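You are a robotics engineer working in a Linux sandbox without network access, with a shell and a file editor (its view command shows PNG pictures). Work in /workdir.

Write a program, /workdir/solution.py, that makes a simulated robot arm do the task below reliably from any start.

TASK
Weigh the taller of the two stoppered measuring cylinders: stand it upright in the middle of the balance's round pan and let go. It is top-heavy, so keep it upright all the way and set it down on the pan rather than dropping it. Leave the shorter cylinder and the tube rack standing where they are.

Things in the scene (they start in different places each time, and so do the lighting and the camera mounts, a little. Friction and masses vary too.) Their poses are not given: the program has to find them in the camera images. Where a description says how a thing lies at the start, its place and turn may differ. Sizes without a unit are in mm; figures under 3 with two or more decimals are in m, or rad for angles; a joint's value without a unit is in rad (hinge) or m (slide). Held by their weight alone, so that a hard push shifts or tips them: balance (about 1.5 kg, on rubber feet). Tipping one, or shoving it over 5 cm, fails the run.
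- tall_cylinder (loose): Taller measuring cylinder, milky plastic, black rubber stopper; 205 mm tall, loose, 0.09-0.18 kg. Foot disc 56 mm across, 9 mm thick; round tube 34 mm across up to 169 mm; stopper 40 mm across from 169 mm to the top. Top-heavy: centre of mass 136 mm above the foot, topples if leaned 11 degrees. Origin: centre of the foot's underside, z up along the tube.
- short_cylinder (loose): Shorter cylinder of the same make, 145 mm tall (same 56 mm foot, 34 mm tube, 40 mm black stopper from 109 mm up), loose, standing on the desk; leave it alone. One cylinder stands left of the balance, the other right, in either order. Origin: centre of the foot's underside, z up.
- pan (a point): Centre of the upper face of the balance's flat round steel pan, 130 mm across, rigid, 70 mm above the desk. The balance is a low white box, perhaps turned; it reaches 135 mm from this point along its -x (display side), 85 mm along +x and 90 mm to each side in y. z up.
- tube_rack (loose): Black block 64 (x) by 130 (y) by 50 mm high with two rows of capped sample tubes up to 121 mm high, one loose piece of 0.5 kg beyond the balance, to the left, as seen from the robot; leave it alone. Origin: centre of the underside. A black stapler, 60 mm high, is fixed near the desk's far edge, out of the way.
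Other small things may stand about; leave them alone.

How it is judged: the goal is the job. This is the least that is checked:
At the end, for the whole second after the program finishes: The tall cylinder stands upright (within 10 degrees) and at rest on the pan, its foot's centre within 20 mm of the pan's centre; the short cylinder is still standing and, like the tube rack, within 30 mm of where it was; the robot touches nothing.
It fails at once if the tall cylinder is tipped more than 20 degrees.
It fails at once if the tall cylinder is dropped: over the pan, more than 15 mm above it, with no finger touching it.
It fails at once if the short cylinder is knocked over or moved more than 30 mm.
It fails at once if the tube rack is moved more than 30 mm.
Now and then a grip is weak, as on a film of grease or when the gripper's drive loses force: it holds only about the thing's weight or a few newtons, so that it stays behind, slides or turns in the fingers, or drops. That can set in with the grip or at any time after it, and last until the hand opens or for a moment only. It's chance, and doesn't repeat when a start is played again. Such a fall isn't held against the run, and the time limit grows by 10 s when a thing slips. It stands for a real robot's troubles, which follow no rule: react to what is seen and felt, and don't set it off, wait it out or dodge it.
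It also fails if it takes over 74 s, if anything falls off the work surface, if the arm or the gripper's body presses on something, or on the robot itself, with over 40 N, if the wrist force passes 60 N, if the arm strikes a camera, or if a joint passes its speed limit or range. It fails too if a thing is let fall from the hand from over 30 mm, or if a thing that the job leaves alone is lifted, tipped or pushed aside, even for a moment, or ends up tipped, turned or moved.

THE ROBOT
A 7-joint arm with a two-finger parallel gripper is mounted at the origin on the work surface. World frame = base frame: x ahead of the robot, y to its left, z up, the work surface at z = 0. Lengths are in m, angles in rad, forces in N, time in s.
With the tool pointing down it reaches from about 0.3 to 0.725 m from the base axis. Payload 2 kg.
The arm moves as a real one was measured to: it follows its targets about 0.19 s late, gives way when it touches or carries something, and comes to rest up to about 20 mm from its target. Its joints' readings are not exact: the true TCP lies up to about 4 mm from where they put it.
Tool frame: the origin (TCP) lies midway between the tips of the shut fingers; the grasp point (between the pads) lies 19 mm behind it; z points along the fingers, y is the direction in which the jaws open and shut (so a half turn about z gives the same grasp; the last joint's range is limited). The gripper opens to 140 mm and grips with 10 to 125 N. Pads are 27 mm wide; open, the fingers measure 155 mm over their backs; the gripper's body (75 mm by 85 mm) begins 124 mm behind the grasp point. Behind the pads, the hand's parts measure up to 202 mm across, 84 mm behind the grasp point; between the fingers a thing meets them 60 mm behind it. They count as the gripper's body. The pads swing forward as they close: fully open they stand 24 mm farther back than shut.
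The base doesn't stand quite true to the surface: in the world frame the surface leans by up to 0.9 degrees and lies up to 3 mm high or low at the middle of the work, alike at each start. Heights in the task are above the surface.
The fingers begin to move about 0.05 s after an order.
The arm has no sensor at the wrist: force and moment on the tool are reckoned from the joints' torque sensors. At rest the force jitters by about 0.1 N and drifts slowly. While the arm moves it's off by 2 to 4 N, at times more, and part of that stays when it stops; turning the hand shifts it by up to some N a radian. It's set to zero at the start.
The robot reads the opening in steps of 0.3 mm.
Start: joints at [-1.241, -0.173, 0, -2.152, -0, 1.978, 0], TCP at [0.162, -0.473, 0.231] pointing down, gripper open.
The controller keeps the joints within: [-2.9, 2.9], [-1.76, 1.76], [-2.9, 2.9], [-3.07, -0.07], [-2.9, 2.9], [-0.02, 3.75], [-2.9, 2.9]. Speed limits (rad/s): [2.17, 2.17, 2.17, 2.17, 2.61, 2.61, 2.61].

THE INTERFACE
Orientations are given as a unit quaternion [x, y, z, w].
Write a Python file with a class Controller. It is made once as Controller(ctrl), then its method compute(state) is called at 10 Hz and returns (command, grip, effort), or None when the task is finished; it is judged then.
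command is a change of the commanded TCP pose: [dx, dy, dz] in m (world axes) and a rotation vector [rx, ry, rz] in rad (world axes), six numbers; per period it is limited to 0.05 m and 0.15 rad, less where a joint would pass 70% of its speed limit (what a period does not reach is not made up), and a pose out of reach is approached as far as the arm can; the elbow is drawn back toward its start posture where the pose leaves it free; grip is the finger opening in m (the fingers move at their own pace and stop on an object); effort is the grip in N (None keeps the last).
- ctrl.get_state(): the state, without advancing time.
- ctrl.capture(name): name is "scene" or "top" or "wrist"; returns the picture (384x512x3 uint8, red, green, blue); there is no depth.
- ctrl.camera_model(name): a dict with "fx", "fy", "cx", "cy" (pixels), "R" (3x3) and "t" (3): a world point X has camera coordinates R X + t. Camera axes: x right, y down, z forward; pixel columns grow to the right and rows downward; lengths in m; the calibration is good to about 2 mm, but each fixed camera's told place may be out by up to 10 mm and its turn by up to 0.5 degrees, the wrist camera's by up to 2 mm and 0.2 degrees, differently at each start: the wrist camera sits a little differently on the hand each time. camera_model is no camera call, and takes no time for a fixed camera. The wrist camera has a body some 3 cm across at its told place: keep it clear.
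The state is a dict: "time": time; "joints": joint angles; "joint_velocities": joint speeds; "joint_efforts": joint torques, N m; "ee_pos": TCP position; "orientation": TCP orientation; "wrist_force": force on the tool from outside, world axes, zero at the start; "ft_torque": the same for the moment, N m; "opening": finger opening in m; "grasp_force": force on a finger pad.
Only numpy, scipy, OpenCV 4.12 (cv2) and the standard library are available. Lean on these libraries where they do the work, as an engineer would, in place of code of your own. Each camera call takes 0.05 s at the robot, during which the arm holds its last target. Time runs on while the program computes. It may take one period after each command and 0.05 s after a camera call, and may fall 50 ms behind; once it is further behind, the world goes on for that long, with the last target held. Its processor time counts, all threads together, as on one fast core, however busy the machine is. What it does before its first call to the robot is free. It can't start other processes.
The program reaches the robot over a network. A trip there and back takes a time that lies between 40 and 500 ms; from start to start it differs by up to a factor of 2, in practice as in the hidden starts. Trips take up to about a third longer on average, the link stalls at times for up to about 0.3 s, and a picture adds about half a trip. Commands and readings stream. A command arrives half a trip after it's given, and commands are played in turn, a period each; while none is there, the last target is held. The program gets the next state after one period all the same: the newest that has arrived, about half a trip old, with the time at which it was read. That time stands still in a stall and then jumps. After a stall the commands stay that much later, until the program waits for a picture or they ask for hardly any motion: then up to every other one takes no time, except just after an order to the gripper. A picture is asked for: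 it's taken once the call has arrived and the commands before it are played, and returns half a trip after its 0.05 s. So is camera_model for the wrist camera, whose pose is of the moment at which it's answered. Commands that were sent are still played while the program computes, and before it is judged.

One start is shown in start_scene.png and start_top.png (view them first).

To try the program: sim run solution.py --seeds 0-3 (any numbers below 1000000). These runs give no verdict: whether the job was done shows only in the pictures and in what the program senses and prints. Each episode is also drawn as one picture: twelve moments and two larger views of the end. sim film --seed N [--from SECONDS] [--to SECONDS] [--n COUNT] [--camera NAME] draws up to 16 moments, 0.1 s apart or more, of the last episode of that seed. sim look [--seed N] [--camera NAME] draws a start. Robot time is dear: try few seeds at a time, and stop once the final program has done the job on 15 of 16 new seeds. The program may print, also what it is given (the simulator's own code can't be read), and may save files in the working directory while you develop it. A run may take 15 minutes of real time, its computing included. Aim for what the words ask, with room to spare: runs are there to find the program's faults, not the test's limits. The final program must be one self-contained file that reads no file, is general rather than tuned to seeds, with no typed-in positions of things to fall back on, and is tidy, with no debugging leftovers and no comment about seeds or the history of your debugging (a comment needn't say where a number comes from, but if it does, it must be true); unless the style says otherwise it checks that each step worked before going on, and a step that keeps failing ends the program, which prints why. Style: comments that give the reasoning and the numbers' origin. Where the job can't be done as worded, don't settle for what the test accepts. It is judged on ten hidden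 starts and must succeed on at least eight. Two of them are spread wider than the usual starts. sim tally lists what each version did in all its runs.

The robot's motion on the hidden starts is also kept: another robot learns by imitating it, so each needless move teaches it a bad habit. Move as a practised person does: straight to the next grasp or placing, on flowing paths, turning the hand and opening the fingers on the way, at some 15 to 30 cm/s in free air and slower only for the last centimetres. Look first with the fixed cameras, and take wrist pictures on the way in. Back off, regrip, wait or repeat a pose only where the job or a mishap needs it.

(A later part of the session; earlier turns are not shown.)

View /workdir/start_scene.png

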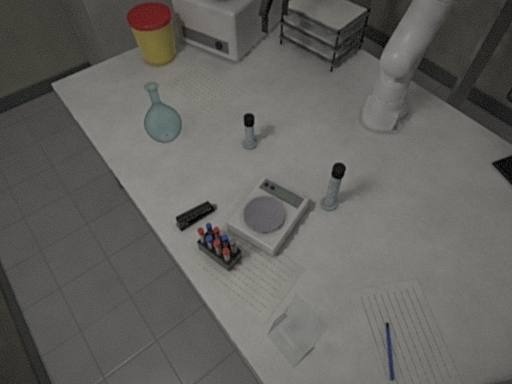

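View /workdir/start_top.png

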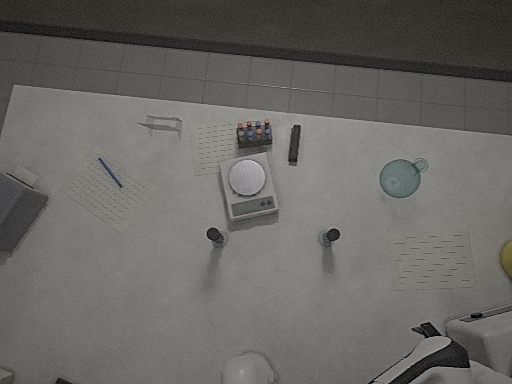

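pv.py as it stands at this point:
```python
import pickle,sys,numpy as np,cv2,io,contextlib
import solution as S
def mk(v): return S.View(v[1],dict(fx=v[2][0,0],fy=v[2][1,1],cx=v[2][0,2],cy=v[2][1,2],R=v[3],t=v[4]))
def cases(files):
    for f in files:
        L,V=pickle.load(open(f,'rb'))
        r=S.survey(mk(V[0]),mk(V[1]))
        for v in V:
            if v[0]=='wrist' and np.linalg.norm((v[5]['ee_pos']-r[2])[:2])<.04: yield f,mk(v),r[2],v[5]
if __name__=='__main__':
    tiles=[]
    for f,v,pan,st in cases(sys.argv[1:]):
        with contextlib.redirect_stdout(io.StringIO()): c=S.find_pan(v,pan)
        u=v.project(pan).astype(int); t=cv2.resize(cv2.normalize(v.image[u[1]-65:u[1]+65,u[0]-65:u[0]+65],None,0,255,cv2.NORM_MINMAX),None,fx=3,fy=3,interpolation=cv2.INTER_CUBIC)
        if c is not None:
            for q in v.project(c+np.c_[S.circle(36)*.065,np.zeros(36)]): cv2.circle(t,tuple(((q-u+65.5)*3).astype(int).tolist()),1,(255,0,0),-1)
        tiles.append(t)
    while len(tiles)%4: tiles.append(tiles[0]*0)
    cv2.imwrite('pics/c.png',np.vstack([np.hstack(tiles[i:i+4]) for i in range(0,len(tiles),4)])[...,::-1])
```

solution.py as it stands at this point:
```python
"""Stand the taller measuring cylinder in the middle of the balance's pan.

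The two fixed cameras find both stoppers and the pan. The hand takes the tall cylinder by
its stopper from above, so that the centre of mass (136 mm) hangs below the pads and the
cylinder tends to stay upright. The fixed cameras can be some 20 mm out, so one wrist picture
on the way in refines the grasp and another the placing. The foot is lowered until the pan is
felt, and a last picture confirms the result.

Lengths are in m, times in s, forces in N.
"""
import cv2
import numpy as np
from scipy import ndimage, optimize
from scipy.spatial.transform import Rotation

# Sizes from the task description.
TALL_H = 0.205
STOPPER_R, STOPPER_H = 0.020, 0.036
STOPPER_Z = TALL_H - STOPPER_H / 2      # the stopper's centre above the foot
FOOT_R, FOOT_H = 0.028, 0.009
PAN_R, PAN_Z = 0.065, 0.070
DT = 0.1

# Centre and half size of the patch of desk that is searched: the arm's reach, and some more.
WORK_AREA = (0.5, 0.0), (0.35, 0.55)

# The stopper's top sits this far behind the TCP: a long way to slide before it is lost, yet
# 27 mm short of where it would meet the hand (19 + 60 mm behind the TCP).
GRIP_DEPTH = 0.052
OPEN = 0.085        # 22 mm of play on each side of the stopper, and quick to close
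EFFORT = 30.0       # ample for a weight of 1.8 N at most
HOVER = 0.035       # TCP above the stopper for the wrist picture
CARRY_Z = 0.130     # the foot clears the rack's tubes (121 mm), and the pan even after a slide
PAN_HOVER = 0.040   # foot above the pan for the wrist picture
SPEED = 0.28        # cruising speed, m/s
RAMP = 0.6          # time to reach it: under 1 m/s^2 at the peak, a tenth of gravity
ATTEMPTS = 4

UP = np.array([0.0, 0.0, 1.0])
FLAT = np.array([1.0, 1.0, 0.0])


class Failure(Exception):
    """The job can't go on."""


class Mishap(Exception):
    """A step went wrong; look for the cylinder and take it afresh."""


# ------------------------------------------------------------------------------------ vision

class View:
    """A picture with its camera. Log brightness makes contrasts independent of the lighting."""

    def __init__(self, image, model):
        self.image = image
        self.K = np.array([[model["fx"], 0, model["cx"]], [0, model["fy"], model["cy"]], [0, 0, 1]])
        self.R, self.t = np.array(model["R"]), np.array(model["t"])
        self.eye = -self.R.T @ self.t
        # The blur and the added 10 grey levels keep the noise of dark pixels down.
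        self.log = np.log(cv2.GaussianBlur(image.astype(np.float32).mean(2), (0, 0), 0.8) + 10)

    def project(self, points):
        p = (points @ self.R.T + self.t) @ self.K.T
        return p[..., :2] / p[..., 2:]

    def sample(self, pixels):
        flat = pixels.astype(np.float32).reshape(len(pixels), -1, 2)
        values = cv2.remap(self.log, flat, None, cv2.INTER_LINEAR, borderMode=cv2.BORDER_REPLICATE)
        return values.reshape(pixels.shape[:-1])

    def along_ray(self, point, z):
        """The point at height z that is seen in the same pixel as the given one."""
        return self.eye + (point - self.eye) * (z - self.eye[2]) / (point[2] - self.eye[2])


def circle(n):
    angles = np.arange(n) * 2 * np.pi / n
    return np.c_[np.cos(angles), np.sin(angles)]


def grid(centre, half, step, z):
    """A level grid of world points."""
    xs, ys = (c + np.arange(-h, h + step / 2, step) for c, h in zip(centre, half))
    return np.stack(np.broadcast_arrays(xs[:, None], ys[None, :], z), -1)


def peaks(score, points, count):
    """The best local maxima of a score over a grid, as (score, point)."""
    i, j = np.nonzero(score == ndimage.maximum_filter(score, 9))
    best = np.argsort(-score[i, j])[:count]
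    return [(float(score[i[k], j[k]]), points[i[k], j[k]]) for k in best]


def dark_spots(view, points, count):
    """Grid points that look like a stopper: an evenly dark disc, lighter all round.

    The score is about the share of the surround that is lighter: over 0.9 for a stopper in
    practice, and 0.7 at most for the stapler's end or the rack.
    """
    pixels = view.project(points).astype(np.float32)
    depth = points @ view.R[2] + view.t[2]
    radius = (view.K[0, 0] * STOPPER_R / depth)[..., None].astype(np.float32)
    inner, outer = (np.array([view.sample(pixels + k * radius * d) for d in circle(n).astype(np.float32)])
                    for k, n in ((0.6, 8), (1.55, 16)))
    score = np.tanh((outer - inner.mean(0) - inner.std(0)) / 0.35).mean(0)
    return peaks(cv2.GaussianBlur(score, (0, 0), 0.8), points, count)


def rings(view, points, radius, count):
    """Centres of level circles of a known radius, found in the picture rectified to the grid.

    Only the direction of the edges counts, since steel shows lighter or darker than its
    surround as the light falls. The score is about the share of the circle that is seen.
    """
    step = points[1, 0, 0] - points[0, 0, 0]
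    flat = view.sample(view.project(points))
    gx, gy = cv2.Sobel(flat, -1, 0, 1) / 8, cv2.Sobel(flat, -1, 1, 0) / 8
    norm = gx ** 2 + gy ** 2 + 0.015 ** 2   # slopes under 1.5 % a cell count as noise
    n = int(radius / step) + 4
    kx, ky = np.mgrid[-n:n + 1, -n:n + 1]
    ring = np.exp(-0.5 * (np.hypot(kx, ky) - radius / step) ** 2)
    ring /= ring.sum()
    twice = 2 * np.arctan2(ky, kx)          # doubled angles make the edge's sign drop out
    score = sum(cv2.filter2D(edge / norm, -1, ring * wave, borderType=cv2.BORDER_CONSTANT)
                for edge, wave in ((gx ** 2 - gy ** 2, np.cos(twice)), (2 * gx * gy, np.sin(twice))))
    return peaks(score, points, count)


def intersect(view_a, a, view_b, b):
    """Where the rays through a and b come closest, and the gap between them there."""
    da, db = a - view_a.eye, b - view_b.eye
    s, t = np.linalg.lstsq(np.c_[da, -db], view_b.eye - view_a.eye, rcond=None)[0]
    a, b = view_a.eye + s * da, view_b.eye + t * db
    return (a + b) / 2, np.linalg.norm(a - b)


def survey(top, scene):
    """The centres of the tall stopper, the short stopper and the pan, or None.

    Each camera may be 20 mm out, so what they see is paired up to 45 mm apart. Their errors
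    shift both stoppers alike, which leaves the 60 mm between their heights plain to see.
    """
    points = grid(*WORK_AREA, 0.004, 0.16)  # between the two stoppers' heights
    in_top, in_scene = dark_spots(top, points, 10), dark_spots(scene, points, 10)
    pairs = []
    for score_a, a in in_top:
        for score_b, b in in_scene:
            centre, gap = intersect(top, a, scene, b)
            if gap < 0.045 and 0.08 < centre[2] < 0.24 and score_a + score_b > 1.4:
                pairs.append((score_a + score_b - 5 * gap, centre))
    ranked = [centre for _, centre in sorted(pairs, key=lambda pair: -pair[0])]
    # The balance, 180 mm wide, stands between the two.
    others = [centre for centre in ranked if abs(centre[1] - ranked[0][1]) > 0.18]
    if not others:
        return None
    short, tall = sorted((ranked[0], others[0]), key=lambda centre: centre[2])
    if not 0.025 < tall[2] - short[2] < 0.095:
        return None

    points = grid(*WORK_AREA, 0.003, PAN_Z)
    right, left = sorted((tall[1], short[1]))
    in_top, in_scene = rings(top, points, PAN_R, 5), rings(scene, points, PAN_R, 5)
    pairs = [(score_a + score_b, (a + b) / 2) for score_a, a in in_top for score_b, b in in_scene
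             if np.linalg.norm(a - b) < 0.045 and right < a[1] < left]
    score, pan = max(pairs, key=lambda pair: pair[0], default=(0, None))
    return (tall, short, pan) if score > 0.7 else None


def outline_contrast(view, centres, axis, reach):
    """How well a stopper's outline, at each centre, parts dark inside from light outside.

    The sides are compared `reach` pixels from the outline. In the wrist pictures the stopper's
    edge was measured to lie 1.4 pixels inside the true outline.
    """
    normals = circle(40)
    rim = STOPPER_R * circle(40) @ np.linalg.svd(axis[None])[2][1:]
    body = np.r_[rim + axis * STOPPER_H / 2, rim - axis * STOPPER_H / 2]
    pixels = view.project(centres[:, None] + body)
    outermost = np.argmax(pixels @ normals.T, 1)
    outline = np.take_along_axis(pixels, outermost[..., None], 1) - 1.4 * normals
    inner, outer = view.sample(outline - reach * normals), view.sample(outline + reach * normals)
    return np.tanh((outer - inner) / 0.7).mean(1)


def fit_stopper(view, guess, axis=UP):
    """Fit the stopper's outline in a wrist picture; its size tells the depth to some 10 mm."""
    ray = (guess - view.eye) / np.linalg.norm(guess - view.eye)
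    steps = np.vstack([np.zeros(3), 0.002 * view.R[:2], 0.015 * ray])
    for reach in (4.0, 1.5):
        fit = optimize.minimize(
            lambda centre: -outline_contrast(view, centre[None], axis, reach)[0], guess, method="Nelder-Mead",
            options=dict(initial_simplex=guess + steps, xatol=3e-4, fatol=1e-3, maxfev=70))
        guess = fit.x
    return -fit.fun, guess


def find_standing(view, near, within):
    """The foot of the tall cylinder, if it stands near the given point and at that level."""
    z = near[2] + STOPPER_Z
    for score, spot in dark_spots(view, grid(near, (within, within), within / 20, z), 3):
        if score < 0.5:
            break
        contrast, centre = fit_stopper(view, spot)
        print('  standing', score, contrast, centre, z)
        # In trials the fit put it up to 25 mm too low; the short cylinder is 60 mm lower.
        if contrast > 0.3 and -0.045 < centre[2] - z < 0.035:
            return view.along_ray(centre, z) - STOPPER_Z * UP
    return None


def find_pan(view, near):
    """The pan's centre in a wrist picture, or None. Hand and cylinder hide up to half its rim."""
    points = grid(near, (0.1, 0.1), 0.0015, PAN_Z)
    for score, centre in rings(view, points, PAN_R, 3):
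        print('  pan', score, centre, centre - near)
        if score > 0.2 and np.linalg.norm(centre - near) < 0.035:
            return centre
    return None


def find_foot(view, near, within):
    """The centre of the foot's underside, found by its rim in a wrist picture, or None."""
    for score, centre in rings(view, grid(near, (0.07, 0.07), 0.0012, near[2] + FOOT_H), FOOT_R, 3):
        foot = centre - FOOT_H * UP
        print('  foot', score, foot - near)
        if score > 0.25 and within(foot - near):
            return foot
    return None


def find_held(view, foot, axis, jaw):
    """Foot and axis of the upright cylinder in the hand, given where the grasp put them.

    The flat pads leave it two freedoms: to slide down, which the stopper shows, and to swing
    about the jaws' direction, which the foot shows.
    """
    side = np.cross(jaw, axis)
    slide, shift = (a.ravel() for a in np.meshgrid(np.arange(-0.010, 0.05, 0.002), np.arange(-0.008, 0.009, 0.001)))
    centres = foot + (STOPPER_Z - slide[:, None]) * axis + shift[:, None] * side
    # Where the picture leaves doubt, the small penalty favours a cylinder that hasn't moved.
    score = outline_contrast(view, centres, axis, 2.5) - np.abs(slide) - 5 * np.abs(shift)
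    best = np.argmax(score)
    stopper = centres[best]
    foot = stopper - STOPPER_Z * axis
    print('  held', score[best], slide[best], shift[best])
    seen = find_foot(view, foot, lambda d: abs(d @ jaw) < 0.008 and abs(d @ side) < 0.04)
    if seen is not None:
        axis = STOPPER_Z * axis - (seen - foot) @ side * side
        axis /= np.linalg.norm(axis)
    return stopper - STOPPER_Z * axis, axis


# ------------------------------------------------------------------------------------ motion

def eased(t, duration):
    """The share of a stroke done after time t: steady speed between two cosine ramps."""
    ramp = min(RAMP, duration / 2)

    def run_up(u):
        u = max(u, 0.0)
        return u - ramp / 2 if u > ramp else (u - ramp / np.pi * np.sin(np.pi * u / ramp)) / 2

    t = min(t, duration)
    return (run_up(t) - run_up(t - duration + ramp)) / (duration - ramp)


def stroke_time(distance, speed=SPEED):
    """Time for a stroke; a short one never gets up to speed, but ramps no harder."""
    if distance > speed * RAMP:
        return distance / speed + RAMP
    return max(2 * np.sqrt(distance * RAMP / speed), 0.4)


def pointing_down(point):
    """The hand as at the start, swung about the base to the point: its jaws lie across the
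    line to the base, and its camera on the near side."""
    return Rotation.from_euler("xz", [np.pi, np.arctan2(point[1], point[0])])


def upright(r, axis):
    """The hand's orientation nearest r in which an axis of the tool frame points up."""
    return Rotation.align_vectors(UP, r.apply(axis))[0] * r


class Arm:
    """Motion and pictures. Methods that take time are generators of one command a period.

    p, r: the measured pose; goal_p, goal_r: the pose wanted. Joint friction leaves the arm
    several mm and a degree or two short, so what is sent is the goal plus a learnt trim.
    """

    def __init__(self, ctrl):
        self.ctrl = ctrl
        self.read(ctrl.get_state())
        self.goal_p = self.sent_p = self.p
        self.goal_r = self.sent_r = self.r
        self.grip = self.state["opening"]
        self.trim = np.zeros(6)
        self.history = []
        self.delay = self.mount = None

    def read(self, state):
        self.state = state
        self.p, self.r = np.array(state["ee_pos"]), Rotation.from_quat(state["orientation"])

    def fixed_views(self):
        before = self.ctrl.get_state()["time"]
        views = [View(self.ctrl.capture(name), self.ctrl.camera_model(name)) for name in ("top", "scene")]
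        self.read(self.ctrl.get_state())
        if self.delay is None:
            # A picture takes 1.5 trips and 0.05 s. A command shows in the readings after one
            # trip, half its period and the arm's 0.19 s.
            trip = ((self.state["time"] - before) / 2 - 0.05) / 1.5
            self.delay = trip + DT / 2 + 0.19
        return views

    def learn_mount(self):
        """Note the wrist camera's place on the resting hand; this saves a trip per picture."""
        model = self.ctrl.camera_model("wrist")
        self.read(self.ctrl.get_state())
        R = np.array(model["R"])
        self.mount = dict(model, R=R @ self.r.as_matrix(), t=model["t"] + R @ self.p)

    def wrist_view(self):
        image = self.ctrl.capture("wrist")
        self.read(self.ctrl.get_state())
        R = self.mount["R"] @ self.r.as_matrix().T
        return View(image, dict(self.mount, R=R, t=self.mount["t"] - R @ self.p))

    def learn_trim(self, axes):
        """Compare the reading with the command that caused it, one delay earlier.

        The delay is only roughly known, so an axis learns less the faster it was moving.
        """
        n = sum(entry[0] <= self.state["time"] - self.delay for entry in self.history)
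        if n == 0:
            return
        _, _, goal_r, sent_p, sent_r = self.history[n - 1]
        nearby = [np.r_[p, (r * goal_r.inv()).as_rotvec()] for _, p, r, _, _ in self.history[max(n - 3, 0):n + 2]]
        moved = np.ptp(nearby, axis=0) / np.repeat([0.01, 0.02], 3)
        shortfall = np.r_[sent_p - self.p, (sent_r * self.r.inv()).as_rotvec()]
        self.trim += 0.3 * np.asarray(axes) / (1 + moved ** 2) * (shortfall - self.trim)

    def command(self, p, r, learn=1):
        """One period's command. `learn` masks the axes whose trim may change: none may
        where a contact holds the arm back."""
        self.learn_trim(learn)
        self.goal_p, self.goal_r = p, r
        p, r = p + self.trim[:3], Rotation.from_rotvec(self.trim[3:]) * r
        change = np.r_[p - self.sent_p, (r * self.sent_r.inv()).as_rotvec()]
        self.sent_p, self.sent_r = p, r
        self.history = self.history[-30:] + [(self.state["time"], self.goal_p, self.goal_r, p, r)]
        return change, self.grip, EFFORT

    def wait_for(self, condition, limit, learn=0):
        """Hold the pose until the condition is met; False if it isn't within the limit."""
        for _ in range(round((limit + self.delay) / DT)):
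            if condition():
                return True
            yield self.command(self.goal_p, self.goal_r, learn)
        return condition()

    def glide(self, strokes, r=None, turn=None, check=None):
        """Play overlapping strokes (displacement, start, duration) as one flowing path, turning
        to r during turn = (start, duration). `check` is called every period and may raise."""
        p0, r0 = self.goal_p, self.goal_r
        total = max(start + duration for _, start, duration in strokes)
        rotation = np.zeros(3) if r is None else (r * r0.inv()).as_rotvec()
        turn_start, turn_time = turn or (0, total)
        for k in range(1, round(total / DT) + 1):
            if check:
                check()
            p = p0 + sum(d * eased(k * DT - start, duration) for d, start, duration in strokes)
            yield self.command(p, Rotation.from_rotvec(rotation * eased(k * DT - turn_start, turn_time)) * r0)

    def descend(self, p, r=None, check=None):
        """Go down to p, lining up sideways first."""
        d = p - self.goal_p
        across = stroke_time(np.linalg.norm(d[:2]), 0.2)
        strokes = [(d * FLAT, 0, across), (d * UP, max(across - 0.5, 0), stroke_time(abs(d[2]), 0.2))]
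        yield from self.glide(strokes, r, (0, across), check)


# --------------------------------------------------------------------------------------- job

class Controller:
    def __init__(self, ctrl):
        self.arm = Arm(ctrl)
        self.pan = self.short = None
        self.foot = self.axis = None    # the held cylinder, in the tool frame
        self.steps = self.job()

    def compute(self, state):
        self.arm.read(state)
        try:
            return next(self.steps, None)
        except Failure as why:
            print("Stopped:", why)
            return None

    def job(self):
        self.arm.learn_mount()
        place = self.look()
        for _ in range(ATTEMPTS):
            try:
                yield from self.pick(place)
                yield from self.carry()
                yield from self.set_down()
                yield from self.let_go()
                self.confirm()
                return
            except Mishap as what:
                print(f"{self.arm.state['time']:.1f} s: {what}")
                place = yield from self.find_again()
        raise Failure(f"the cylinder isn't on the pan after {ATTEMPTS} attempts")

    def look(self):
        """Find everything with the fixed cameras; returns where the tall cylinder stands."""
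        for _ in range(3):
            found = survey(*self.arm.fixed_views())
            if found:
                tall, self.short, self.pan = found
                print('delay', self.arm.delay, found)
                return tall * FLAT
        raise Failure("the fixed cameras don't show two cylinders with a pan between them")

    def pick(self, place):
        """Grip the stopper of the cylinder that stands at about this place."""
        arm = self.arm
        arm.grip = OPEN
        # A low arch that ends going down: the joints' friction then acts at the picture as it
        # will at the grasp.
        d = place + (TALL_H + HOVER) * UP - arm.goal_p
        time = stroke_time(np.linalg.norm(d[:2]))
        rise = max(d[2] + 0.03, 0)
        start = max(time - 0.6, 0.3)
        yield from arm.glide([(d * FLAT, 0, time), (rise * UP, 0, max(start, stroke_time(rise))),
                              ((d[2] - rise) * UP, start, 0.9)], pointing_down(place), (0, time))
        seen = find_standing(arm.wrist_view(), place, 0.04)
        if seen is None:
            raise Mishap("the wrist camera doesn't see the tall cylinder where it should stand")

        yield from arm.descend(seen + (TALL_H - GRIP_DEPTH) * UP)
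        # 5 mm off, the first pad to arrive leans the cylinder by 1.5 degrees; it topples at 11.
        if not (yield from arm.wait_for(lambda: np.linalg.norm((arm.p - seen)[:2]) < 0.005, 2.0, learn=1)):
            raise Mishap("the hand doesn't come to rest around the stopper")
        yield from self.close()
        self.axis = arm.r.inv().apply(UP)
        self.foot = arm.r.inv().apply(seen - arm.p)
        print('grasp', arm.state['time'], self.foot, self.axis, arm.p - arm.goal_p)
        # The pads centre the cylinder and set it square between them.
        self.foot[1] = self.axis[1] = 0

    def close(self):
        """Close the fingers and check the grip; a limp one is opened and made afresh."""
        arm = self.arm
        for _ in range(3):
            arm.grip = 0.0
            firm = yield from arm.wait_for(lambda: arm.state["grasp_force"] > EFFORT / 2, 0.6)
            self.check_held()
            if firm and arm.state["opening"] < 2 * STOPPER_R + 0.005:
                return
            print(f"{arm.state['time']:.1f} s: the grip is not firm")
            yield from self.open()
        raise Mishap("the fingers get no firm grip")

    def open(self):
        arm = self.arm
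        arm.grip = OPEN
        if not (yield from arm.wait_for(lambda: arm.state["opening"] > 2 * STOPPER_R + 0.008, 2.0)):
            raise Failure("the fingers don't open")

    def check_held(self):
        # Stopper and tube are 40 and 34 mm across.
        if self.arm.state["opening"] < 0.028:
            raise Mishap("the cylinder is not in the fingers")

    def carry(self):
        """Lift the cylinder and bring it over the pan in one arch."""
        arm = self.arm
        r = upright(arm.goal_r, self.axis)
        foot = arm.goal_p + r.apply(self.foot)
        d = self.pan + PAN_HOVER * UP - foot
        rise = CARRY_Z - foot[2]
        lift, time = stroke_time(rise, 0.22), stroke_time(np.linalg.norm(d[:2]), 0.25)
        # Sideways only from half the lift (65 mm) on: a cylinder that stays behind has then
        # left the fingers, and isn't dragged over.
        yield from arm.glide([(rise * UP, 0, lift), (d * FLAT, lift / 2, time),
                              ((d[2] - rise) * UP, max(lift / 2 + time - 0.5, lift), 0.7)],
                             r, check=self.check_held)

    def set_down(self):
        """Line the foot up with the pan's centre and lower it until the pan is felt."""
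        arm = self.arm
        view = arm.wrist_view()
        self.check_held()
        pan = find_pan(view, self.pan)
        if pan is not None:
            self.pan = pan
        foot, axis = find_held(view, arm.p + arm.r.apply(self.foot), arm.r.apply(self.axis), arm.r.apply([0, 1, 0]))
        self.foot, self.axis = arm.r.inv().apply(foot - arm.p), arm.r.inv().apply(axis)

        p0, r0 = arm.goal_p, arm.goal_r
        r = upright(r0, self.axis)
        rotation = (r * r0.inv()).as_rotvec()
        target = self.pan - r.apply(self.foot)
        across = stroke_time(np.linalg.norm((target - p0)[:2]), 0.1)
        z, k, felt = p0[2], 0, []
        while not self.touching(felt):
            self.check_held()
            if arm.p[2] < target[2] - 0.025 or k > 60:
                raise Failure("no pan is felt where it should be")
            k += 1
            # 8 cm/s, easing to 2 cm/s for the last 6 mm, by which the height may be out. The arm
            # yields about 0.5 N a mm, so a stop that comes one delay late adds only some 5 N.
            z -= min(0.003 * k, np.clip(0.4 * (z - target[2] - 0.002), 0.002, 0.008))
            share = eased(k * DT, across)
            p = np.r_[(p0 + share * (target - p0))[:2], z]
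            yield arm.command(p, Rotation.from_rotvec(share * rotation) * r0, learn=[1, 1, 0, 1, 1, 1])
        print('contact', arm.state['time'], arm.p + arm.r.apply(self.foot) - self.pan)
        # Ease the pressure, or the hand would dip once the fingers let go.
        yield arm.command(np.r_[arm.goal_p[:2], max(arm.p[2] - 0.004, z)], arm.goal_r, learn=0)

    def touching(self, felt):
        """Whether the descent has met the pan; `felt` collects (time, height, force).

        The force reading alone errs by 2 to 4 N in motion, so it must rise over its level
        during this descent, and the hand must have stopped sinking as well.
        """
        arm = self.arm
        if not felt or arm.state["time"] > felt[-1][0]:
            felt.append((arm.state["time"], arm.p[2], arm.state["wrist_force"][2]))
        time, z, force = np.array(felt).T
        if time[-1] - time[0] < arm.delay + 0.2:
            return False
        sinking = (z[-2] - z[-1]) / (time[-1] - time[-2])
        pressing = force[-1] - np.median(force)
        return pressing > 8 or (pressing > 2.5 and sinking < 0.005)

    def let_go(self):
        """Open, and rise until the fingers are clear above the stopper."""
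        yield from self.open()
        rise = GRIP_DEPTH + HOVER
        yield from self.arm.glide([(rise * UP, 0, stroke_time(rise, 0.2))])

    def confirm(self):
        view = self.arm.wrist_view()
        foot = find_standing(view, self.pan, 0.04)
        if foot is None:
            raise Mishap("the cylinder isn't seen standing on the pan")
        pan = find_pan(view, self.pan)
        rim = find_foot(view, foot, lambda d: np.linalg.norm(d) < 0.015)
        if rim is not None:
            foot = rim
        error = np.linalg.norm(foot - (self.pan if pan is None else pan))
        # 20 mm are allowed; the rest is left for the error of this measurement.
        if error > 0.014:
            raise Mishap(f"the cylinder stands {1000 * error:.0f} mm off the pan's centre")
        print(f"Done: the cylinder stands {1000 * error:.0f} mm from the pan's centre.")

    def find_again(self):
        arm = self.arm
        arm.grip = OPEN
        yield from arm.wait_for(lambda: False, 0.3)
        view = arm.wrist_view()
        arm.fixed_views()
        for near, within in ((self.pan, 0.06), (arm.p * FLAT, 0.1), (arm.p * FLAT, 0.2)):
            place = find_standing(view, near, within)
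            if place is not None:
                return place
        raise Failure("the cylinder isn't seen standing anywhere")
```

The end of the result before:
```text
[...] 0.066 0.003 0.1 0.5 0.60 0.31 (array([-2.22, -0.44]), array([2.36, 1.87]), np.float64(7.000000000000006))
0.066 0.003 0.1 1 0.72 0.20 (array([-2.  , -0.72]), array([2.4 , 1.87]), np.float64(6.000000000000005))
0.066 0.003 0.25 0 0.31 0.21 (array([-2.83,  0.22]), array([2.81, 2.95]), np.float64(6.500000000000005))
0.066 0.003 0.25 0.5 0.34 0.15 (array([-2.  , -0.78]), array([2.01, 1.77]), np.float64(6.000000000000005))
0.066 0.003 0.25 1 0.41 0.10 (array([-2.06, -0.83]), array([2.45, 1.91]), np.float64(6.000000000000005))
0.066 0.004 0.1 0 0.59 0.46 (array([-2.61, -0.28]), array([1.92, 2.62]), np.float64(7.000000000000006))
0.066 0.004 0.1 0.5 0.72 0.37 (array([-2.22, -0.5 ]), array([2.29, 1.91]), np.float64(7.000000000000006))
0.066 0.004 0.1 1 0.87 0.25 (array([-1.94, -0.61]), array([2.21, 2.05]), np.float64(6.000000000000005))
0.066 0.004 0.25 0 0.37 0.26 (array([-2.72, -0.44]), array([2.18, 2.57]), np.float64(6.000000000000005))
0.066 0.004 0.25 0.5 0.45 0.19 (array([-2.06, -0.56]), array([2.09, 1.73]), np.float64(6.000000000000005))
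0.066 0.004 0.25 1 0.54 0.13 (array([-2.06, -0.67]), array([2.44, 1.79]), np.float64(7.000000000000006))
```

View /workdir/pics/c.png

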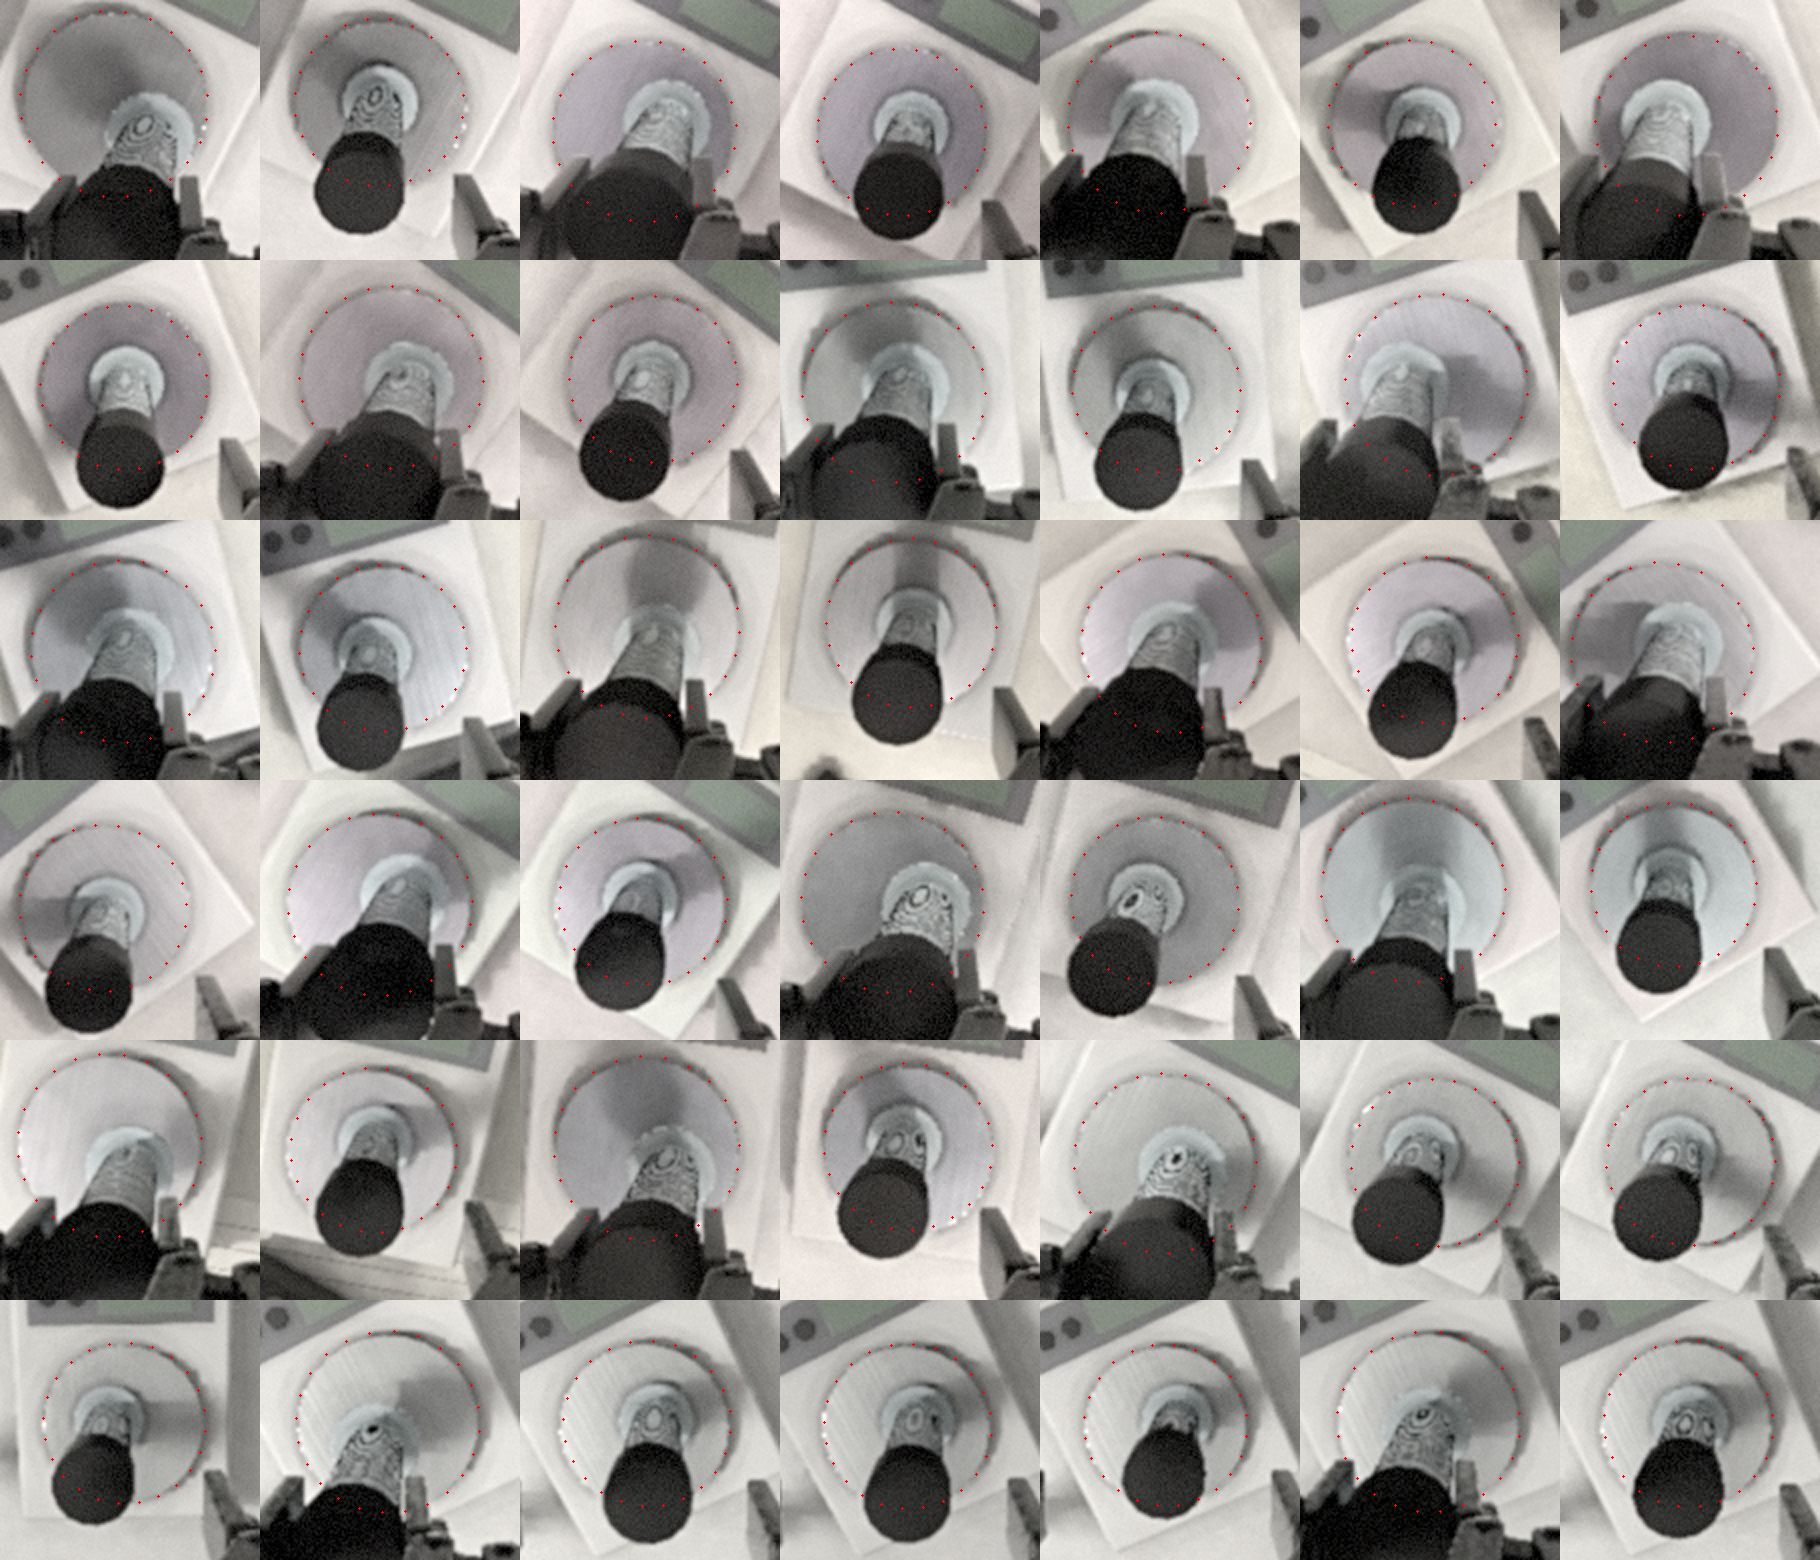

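```bash
cd /workdir; python3 - <<'E'
s=open('solution.py').read()
def between(a,b,new):
    global s
    i=s.index(a); j=s.index(b,i) if b else len(s); s=s[:i]+new+s[j:]
between('def rings(','def intersect(','''def rings(view, points, radius, count):
    """Centres of level circles of a known radius, found in the picture rectified to the grid.

    An edge counts whichever side is lighter, since steel shows lighter or darker than its
    surround as the light falls. The score is about the share of the circle that is seen.
    """
    step = points[1, 0, 0] - points[0, 0, 0]
    flat = cv2.remap(view.image, view.project(points).astype(np.float32), None, cv2.INTER_LINEAR)
    flat = cv2.GaussianBlur(np.log(flat.astype(np.float32) + 10), (0, 0), 1.0)
    # Grey and two colour differences: the milky foot may differ from the pan only in tint.
    flat = flat @ np.float32([[1 / 3, 1, 0.6], [1 / 3, 0, -1.2], [1 / 3, -1, 0.6]])
    slopes = (cv2.Sobel(flat, -1, 0, 1) + 1j * cv2.Sobel(flat, -1, 1, 0)) / 8
    slope = np.take_along_axis(slopes, np.argmax(abs(slopes), 2)[..., None], 2)[..., 0]
    # Thinned edges, so that a broad shadow weighs no more than a crisp rim; slopes under
    # 2 % a cell are mostly noise.
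    dx, dy = ((1e4 * part).astype(np.int16) for part in (slope.imag, slope.real))
    weight = (cv2.Canny(dx, dy, 40, 40, L2gradient=True) > 0) * (1 - 1 / (1 + (abs(slope) / 0.02) ** 2))
    cells = radius / step
    n = int(cells) + 4
    kx, ky = np.mgrid[-n:n + 1, -n:n + 1]
    ring = np.exp(-0.5 * (np.hypot(kx, ky) - cells) ** 2) / (2 * np.pi * cells)
    # Even harmonics of the angle between edge and radius favour tangent edges of either sign.
    score = sum(share * cv2.filter2D(weight * wave(k * np.angle(slope)), -1, ring * wave(k * np.arctan2(ky, kx)),
                                     borderType=cv2.BORDER_CONSTANT)
                for k, share in ((2, 0.6), (4, 0.4)) for wave in (np.cos, np.sin))
    return peaks(score, points, count)


''')
between('def find_standing(','# ------------------------------------------------------------------------------------ motion','''def find_standing(view, near, within):
    """The foot of the tall cylinder, if it stands near the given point and at that level."""
    z = near[2] + STOPPER_Z
    for score, spot in dark_spots(view, grid(near, (within, within), 0.002, z), 3):
        if score < 0.5:
            break
        contrast, centre = fit_stopper(view, spot)
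        print('  standing', score, contrast, centre, z)
        # In trials the fit put it up to 25 mm too low; the short cylinder is 60 mm lower.
        if contrast > 0.3 and -0.045 < centre[2] - z < 0.035:
            return view.along_ray(centre, z) - STOPPER_Z * UP
    return None


def find_pan(view, near):
    """The pan's centre in a wrist picture, or None.

    From close by its rim shows as a thin dark line, which unlike an edge is not confused with
    the pan's shadow. Hand and cylinder hide up to half of it.
    """
    spokes = np.c_[circle(72), np.zeros(72)]
    for within, step in ((0.036, 0.002), (0.002, 0.0005)):
        centres = grid(near, (within, within), step, PAN_Z).reshape(-1, 1, 3)
        inner, rim, outer = (view.sample(view.project(centres + (PAN_R + d) * spokes)) for d in (-0.004, 0, 0.004))
        score = (np.tanh((outer - rim) / 0.12) + 0.6 * np.tanh((inner - rim) / 0.12)).mean(1)
        near = centres[np.argmax(score), 0]
    print('  pan', score.max(), near)
    return near if score.max() > 0.25 else None


def find_foot(view, near, plausible):
    """The centre of the foot's underside, by its rim in a wrist picture, or None.
    `plausible` judges a find by its offset from `near`."""
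    for score, centre in rings(view, grid(near, (0.065, 0.065), 0.001, near[2] + FOOT_H), FOOT_R, 3):
        foot = centre - FOOT_H * UP
        print('  foot', score, foot - near)
        if score > 0.25 and plausible(foot - near):
            return foot
    return None


def find_held(view, foot, axis, jaw):
    """Foot and axis of the cylinder in the hand, given where the grasp put them.

    The flat pads leave it two freedoms: to slide down, which the stopper shows, and to swing
    about the jaws' direction, which the foot shows.
    """
    side = np.cross(jaw, axis)
    slide, shift = (a.ravel() for a in np.mgrid[-0.010:GRIP_DEPTH:0.002, -0.008:0.009:0.001])
    centres = foot + (STOPPER_Z - slide[:, None]) * axis + shift[:, None] * side
    # Where the picture leaves doubt, the small penalty favours a cylinder that hasn't moved.
    score = outline_contrast(view, centres, axis, 2.5) - abs(slide) - 5 * abs(shift)
    foot = centres[np.argmax(score)] - STOPPER_Z * axis
    print('  held', score.max(), slide[np.argmax(score)], shift[np.argmax(score)])
    seen = find_foot(view, foot, lambda d: abs(d @ jaw) < 0.008 and abs(d @ side) < 0.035)
    if seen is None:
        return foot, axis
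    swing = (seen - foot) @ side
    # Under 8 mm (2.5 degrees) it is within the error of the two fits, and harmless.
    if abs(swing) > 0.008:
        axis = (STOPPER_Z * axis - swing * side) / np.hypot(STOPPER_Z, swing)
    return seen, axis


''')
s=s.replace('''class Mishap(Exception):
    """A step went wrong; look for the cylinder and take it afresh."""
''','''class Mishap(Exception):
    """A step went wrong; look for the cylinder and take it afresh."""


class WeakGrip(Exception):
    """The pads' force has fallen while the cylinder can still be put back where it stood."""
''')
s=s.replace("return change, self.grip, EFFORT","return change, self.grip, self.effort")
s=s.replace('''        self.grip = self.state["opening"]
''','''        self.grip, self.effort = self.state["opening"], EFFORT
''')
between('class Controller:',None,'''class Controller:
    def __init__(self, ctrl):
        self.arm = Arm(ctrl)
        self.pan = None
        self.place = None               # where the tall cylinder's foot was last known to be
        self.foot = self.axis = None    # the held cylinder, in the tool frame
        self.steps = self.job()

    def compute(self, state):
        self.arm.read(state)
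        try:
            return next(self.steps, None)
        except Failure as why:
            print("Stopped:", why)
            return None

    def report(self, what):
        print(f"{self.arm.state['time']:.1f} s: {what}")

    def job(self):
        self.arm.learn_mount()
        self.look()
        within = 0.04   # twice a fixed camera's error
        for _ in range(ATTEMPTS):
            try:
                yield from self.reach(within)
                yield from self.take_to_pan()
                yield from self.set_down()
                yield from self.open()
                yield from self.withdraw()
                self.confirm()
                return
            except Mishap as what:
                self.report(what)
                yield from self.withdraw()
                within = 0.09   # a cylinder that slips on the way skids on a little
        raise Failure(f"the cylinder isn't on the pan after {ATTEMPTS} attempts")

    def look(self):
        """Find the tall cylinder and the pan with the fixed cameras."""
        for _ in range(3):
            found = survey(*self.arm.fixed_views())
            if found:
                self.place, self.pan = found
                print('delay', self.arm.delay, found)
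                return
        raise Failure("the fixed cameras don't show two cylinders with a pan between them")

    def reach(self, within):
        """Bring the open fingers around the stopper, taking a wrist picture on the way in."""
        arm = self.arm
        arm.grip = OPEN
        # A low arch that ends going down: the joints' friction then acts at the picture as it
        # will at the grasp.
        d = self.place + (TALL_H + HOVER) * UP - arm.goal_p
        distance = np.linalg.norm(d[:2])
        time = stroke_time(distance)
        rise = max(d[2] + min(0.03, distance / 8), 0)
        start = max(time - 0.6, 0.1)
        yield from arm.glide([(d * FLAT, 0, time), (rise * UP, 0, max(start, stroke_time(rise))),
                              ((d[2] - rise) * UP, start, 0.9)], pointing_down(self.place), (0, time))
        view = arm.wrist_view()
        # Lost close to the balance, it may stand on the balance or on the desk.
        finds = (find_standing(view, self.place * FLAT + z * UP, within) for z in dict.fromkeys((self.place[2], 0)))
        seen = next((foot for foot in finds if foot is not None), None)
        if seen is None:
            raise Mishap("the tall cylinder isn't seen standing here; it may have fallen over")
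        self.place = seen

        yield from arm.descend(seen + (TALL_H - GRIP_DEPTH) * UP)
        # 5 mm off, the first pad to arrive leans the cylinder by 1.5 degrees; it topples at 11.
        if not (yield from arm.wait_for(lambda: np.linalg.norm((arm.p - seen)[:2]) < 0.005, 2.0, learn=1)):
            raise Mishap("the hand doesn't come to rest around the stopper")

    def take_to_pan(self):
        """Grip and carry. A grip that weakens at the outset is made afresh with the cylinder
        back on its foot, since a fall at speed would topple it."""
        arm = self.arm
        grasp_p = arm.goal_p
        for _ in range(ATTEMPTS):
            try:
                yield from self.close()
                yield from self.carry()
                return
            except WeakGrip:
                self.report("the grip is weak")
                yield from self.put_back(grasp_p)
        raise Failure("the fingers get no firm grip")

    def close(self):
        arm = self.arm
        arm.grip, arm.effort = 0.0, EFFORT
        gripped = yield from arm.wait_for(self.firm, 0.6)
        self.check_held()
        if not gripped:
            raise WeakGrip
        self.axis = arm.r.inv().apply(UP)
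        self.foot = arm.r.inv().apply(self.place - arm.p)
        print('grasp', arm.state['time'], self.foot, self.axis, arm.p - arm.goal_p)
        # The pads centre the cylinder and set it square between them.
        self.foot[1] = self.axis[1] = 0

    def open(self):
        arm = self.arm
        arm.grip = OPEN
        if not (yield from arm.wait_for(lambda: arm.state["opening"] > 2 * STOPPER_R + 0.008, 2.0)):
            raise Failure("the fingers don't open")

    def firm(self):
        state = self.arm.state
        return state["grasp_force"] > EFFORT / 2 and state["opening"] < 2 * STOPPER_R + 0.005

    def check_held(self):
        """Note where the cylinder is as long as the fingers feel it (the tube is 34 mm across)."""
        arm = self.arm
        if arm.state["opening"] < 0.028:
            raise Mishap("the cylinder is not in the fingers")
        # The balance's corners are up to 162 mm from the pan's centre.
        by_balance = np.linalg.norm((arm.p - self.pan)[:2]) < 0.16
        if np.linalg.norm((arm.p - self.place)[:2]) > 0.015:
            self.place = arm.p * FLAT + (PAN_Z if by_balance else 0) * UP

    def carry(self):
        """Lift the cylinder and bring it over the pan in one arch."""
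        arm = self.arm
        p0, r = arm.goal_p, upright(arm.goal_r, self.axis)
        foot = p0 + r.apply(self.foot)
        d = self.pan + PAN_HOVER * UP - foot
        rise = CARRY_Z - foot[2]
        lift, time = stroke_time(rise, 0.22), stroke_time(np.linalg.norm(d[:2]), 0.25)

        def check():
            self.check_held()
            if not self.firm():
                arm.effort = 100
            # Once under way, the pan is as near a place to put it as any.
            if not self.firm() and np.linalg.norm((arm.goal_p - p0)[:2]) < 0.02:
                raise WeakGrip

        # Sideways only from half the lift (65 mm) on: a cylinder that stays behind has then
        # left the fingers, and isn't dragged over.
        yield from arm.glide([(rise * UP, 0, lift), (d * FLAT, lift / 2, time),
                              ((d[2] - rise) * UP, max(lift / 2 + time - 0.5, lift), 0.7)], r, check=check)

    def put_back(self, grasp_p):
        """Lower the cylinder to where it was gripped, and open."""
        arm = self.arm
        height = arm.goal_p[2] - grasp_p[2]
        if height > GRIP_DEPTH - 0.015:
            # The commands already sent may pull the fingers off the stopper. Let the readings
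            # catch up, so as not to come down on it with the fingers shut.
            yield from arm.wait_for(lambda: arm.state["opening"] < 0.028, DT)
            self.check_held()
        if height > 0:
            yield from arm.descend(grasp_p, self.check_held)
            yield from arm.wait_for(lambda: arm.p[2] < grasp_p[2] + 0.02, DT)
        yield from self.open()

    def set_down(self):
        """Line the foot up with the pan's centre and lower it until the pan is felt."""
        arm = self.arm
        view = arm.wrist_view()
        self.check_held()
        pan = find_pan(view, self.pan)
        if pan is None:
            self.report("the wrist camera doesn't make out the pan; going by the fixed cameras")
        else:
            self.pan = pan
        gripped = arm.r.apply(self.foot)
        foot, axis = find_held(view, arm.p + gripped, arm.r.apply(self.axis), arm.r.apply([0, 1, 0]))
        self.foot, self.axis = arm.r.inv().apply(foot - arm.p), arm.r.inv().apply(axis)

        p0, r0 = arm.goal_p, arm.goal_r
        r = upright(r0, self.axis)
        rotation = (r * r0.inv()).as_rotvec()
        target = self.pan - r.apply(self.foot)
        across = stroke_time(np.linalg.norm((target - p0)[:2]), 0.1)
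        # In a weak grip the pan pushes the cylinder up through the fingers and is never felt.
        # Heights were seen to be 7 mm out at most, so 10 mm past the pan the foot is down.
        lowest = PAN_Z - gripped[2] - 0.010
        z, k, felt = p0[2], 0, []
        while not self.touching(felt) and arm.p[2] > lowest:
            self.check_held()
            if z < lowest - 0.04:
                raise Failure("the hand neither sinks nor feels the pan")
            k += 1
            # 8 cm/s, easing to 2 cm/s for the last 5 mm. The arm was measured to yield 1 mm per
            # 0.5 N, so a stop that comes one delay late adds only some 5 N.
            z -= min(0.003 * k, np.clip(0.4 * (z - target[2]), 0.002, 0.008))
            share = eased(k * DT, across)
            p = np.r_[(p0 + share * (target - p0))[:2], z]
            yield arm.command(p, Rotation.from_rotvec(share * rotation) * r0, learn=[1, 1, 0, 1, 1, 1])
        print('contact', arm.state['time'], arm.p + arm.r.apply(self.foot) - self.pan, arm.p[2] - lowest)
        self.place = self.pan
        # Ease the pressure, or the hand would dip once the fingers let go.
        yield arm.command(np.r_[arm.goal_p[:2], max(arm.p[2] - 0.004, z)], arm.goal_r, learn=0)

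    def touching(self, felt):
        """Whether the descent has met the pan; `felt` collects (time, height, force).

        The force reading alone errs by 2 to 4 N in motion, so it must rise over its level
        during this descent, and the hand must have stopped sinking as well.
        """
        arm = self.arm
        if not felt or arm.state["time"] > felt[-1][0]:
            felt.append((arm.state["time"], arm.p[2], arm.state["wrist_force"][2]))
        time, z, force = np.array(felt).T
        if time[-1] - time[0] < arm.delay + 0.2:
            return False
        sinking = (z[-2] - z[-1]) / (time[-1] - time[-2])
        pressing = force[-1] - np.median(force)
        return pressing > 8 or (pressing > 2.5 and sinking < 0.005)

    def withdraw(self):
        """Rise with open fingers until they are clear above the stopper."""
        self.arm.grip = OPEN
        rise = self.place[2] + TALL_H + HOVER - self.arm.goal_p[2]
        if rise > 0.005:
            yield from self.arm.glide([(rise * UP, 0, stroke_time(rise, 0.2))])

    def confirm(self):
        """Check in a wrist picture that the cylinder stands free in the middle of the pan."""
        view = self.arm.wrist_view()
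        foot = find_standing(view, self.pan, 0.04)
        if foot is None:
            raise Mishap("the cylinder isn't seen standing on the pan")
        pan, rim = find_pan(view, self.pan), find_foot(view, foot, lambda d: np.linalg.norm(d) < 0.015)
        self.place = foot if rim is None else rim
        error = np.linalg.norm(self.place - (self.pan if pan is None else pan))
        # 20 mm are allowed; the rest is left for the error of this measurement.
        if error > 0.015:
            raise Mishap(f"the cylinder stands {1000 * error:.0f} mm off the pan's centre")
        self.report(f"done, the cylinder stands {1000 * error:.0f} mm from the pan's centre")
''')
s=s.replace('''    """The centres of the tall stopper, the short stopper and the pan, or None.''','''    """The tall cylinder's foot and the pan's centre, or None.''')
s=s.replace("return (tall, short, pan) if score > 0.7 else None","print('  survey', score, sorted(p[0] for p in pairs), tall[2]-short[2])\n    return (tall * FLAT, pan) if score > 0.5 else None")
s=s.replace("def descend(self, p, r=None, check=None):","def descend(self, p, check=None):").replace("yield from self.glide(strokes, r, (0, across), check)","yield from self.glide(strokes, check=check)")
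open('solution.py','w').write(s)
E
sed -i 's/r\[2\]/r[1]/g' pv.py
cat > off.py <<'E'
import pickle,glob,numpy as np,time
import solution as S
from pv import mk
np.set_printoptions(precision=4,suppress=True)
for f in sorted(glob.glob('data/p*')):
    d=pickle.load(open(f,'rb')); t=time.time(); r=S.survey(S.View(d['top'],d['top_m']),S.View(d['scene'],d['scene_m'])); print(r,time.time()-t)
for f in sorted(glob.glob('logs/r*')):
    L,V=pickle.load(open(f,'rb')); V.sort(key=lambda v:v[0]=='wrist'); print(S.survey(mk(V[0]),mk(V[1])))
E
python3 off.py
```

```text
  survey 1.6736036539077759 [0.45361392199993134, 1.6736036539077759] 0.05718331384334374
(array([ 0.4972, -0.2976,  0.    ]), array([0.444, 0.02 , 0.07 ])) 0.09354043006896973
  survey 1.4377682209014893 [0.4855201095342636, 1.4377682209014893] 0.05278168881651818
(array([ 0.5603, -0.2681,  0.    ]), array([0.4215, 0.149 , 0.07  ])) 0.08687758445739746
  survey 1.4110875129699707 [0.42731256783008575, 0.46036607027053833, 1.4110875129699707] 0.07482836228587281
(array([0.6073, 0.2564, 0.    ]), array([ 0.4665, -0.0775,  0.07  ])) 0.08615994453430176
  survey 1.4900431632995605 [0.44894106686115265, 0.45708775520324707, 1.4900431632995605] 0.06941100768348218
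(array([0.5275, 0.3709, 0.    ]), array([0.618 , 0.0695, 0.07  ])) 0.08339715003967285
  survey 1.5909919738769531 [0.4429103881120682, 0.5217141658067703, 1.5909919738769531] 0.06023013748188144
(array([ 0.4911, -0.1389,  0.    ]), array([0.57 , 0.041, 0.07 ])) 0.08348679542541504
  survey 1.4137554168701172 [0.911000594496727, 1.4137554168701172] 0.06044307110722319
(array([ 0.4044, -0.1929,  0.    ]), array([0.465, 0.062, 0.07 ])) 0.08656620979309082
  survey 1.1233245134353638 [1.1233245134353638] 0.06642549213574295
(array([0.5479, 0.1626, 0.    ]), array([ 0.426, -0.058,  0.07 ])) 0.08687210083007812
  survey 1.2846924662590027 [0.5270714610815048, 0.5591700822114944, 0.6048274040222168, 1.2846924662590027] 0.06391157933802233
(array([0.5871, 0.2754, 0.    ]), array([ 0.501, -0.028,  0.07 ])) 0.08713936805725098
  survey 1.432611882686615 [1.432611882686615] 0.06120627702125081
(array([0.554 , 0.2002, 0.    ]), array([ 0.522 , -0.0445,  0.07  ])) 0.08748173713684082
  survey 1.4054532647132874 [1.4054532647132874] 0.04904346386228925
(array([ 0.6658, -0.1805,  0.    ]), array([0.564 , 0.0005, 0.07  ])) 0.08405208587646484
  survey 1.7247358560562134 [0.3512618839740753, 1.7247358560562134] 0.06795422116806782
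(array([0.4889, 0.2907, 0.    ]), array([ 0.534, -0.007,  0.07 ])) 0.0855872631072998
  survey 1.2898608446121216 [1.2898608446121216] 0.06594145729938672
(array([0.4937, 0.2066, 0.    ]), array([ 0.6315, -0.109 ,  0.07  ])) 0.08450937271118164
  survey 1.4289648532867432 [1.4289648532867432] 0.05429363023341388
(array([ 0.5481, -0.2075,  0.    ]), array([0.507 , 0.0215, 0.07  ])) 0.08573675155639648
  survey 1.267453372478485 [0.4720720648765564, 1.267453372478485] 0.05364661552828287
(array([ 0.3868, -0.2934,  0.    ]), array([ 0.636, -0.004,  0.07 ])) 0.08438372611999512
  survey 1.3320282697677612 [1.3320282697677612] 0.05089926591911892
(array([ 0.4374, -0.3492,  0.    ]), array([ 0.468 , -0.0775,  0.07  ])) 0.08682441711425781
  survey 1.4360311627388 [1.4360311627388] 0.06934513560758904
(array([0.6276, 0.2749, 0.    ]), array([0.5175, 0.104 , 0.07  ])) 0.08721756935119629
  survey 1.4829086065292358 [0.4428751468658447, 0.4445458799600601, 0.46734678745269775, 0.46901752054691315, 1.4829086065292358] 0.06941100768348218
(array([0.5275, 0.3709, 0.    ]), array([0.618 , 0.0695, 0.07  ]))
  survey 1.443331241607666 [0.46157827973365784, 0.47086799144744873, 1.443331241607666] 0.05278168881651818
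(array([ 0.5603, -0.2681,  0.    ]), array([0.4215, 0.149 , 0.07  ]))
  survey 1.361956000328064 [0.424809530377388, 0.46545594930648804, 1.361956000328064] 0.07482836228587281
(array([0.6073, 0.2564, 0.    ]), array([ 0.4665, -0.0775,  0.07  ]))
  survey 1.278975784778595 [0.4980914294719696, 0.5471500158309937, 0.6055238544940948, 1.278975784778595] 0.06391157933802233
(array([0.5871, 0.2754, 0.    ]), array([ 0.501, -0.028,  0.07 ]))
  survey 1.6882718801498413 [0.47813162207603455, 1.6882718801498413] 0.05718331384334374
(array([ 0.4972, -0.2976,  0.    ]), array([0.444, 0.02 , 0.07 ]))
  survey 1.433060109615326 [0.9393721222877502, 1.433060109615326] 0.06044307110722319
(array([ 0.4044, -0.1929,  0.    ]), array([0.465, 0.062, 0.07 ]))
  survey 1.1089150309562683 [1.1089150309562683] 0.07010161651154345
(array([0.5479, 0.1626, 0.    ]), array([ 0.4275, -0.0595,  0.07  ]))
  survey 1.6004202961921692 [0.45722566545009613, 0.5262638628482819, 0.8999645859003067, 1.6004202961921692] 0.06023013748188144
(array([ 0.4911, -0.1389,  0.    ]), array([0.57  , 0.0425, 0.07  ]))
  survey 1.5348777770996094 [0.5749763548374176, 1.5348777770996094] 0.05723471556517962
(array([ 0.4701, -0.2226,  0.    ]), array([ 0.4485, -0.0235,  0.07  ]))
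  survey 1.5518637895584106 [0.43150754272937775, 0.43904857337474823, 0.5355065613985062, 0.5430475920438766, 1.5518637895584106] 0.058236134994286426
(array([ 0.4976, -0.1489,  0.    ]), array([0.6135, 0.0275, 0.07  ]))
  survey 1.581659972667694 [0.487981840968132, 1.581659972667694] 0.07477790084459845
(array([0.571 , 0.3498, 0.    ]), array([ 0.546, -0.1  ,  0.07 ]))
  survey 1.3436317443847656 [0.9517906308174133, 1.3436317443847656] 0.06732719183786384
(array([0.4405, 0.3653, 0.    ]), array([0.5685, 0.053 , 0.07  ]))
  survey 1.5570843815803528 [1.5570843815803528] 0.05559177099632073
(array([ 0.5902, -0.2062,  0.    ]), array([0.5565, 0.02  , 0.07  ]))
  survey 1.417142629623413 [1.417142629623413] 0.058298655736148286
(array([0.5072, 0.2533, 0.    ]), array([0.465, 0.002, 0.07 ]))
  survey 1.3168506026268005 [0.5107313543558121, 1.3168506026268005] 0.07208797318332627
(array([0.4427, 0.306 , 0.    ]), array([ 0.5355, -0.0505,  0.07  ]))
  survey 1.2766695022583008 [1.2766695022583008] 0.057296229207304206
(array([ 0.5043, -0.1591,  0.    ]), array([0.5385, 0.008 , 0.07  ]))
  survey 1.4268497824668884 [1.4268497824668884] 0.06639933785963664
(array([0.6332, 0.3144, 0.    ]), array([0.675, 0.113, 0.07 ]))
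  survey 1.483491063117981 [0.4807494431734085, 0.49160754680633545, 1.483491063117981] 0.05177392380985674
(array([0.5825, 0.2978, 0.    ]), array([ 0.462 , -0.0265,  0.07  ]))
  survey 1.437986135482788 [1.2028037905693054, 1.437986135482788] 0.04865876562463578
(array([0.3934, 0.3674, 0.    ]), array([ 0.4815, -0.0715,  0.07  ]))
  survey 1.5473530292510986 [0.5123152434825897, 0.5969085991382599, 1.5473530292510986] 0.0478374882720764
(array([ 0.5827, -0.3961,  0.    ]), array([0.5775, 0.0935, 0.07  ]))
```

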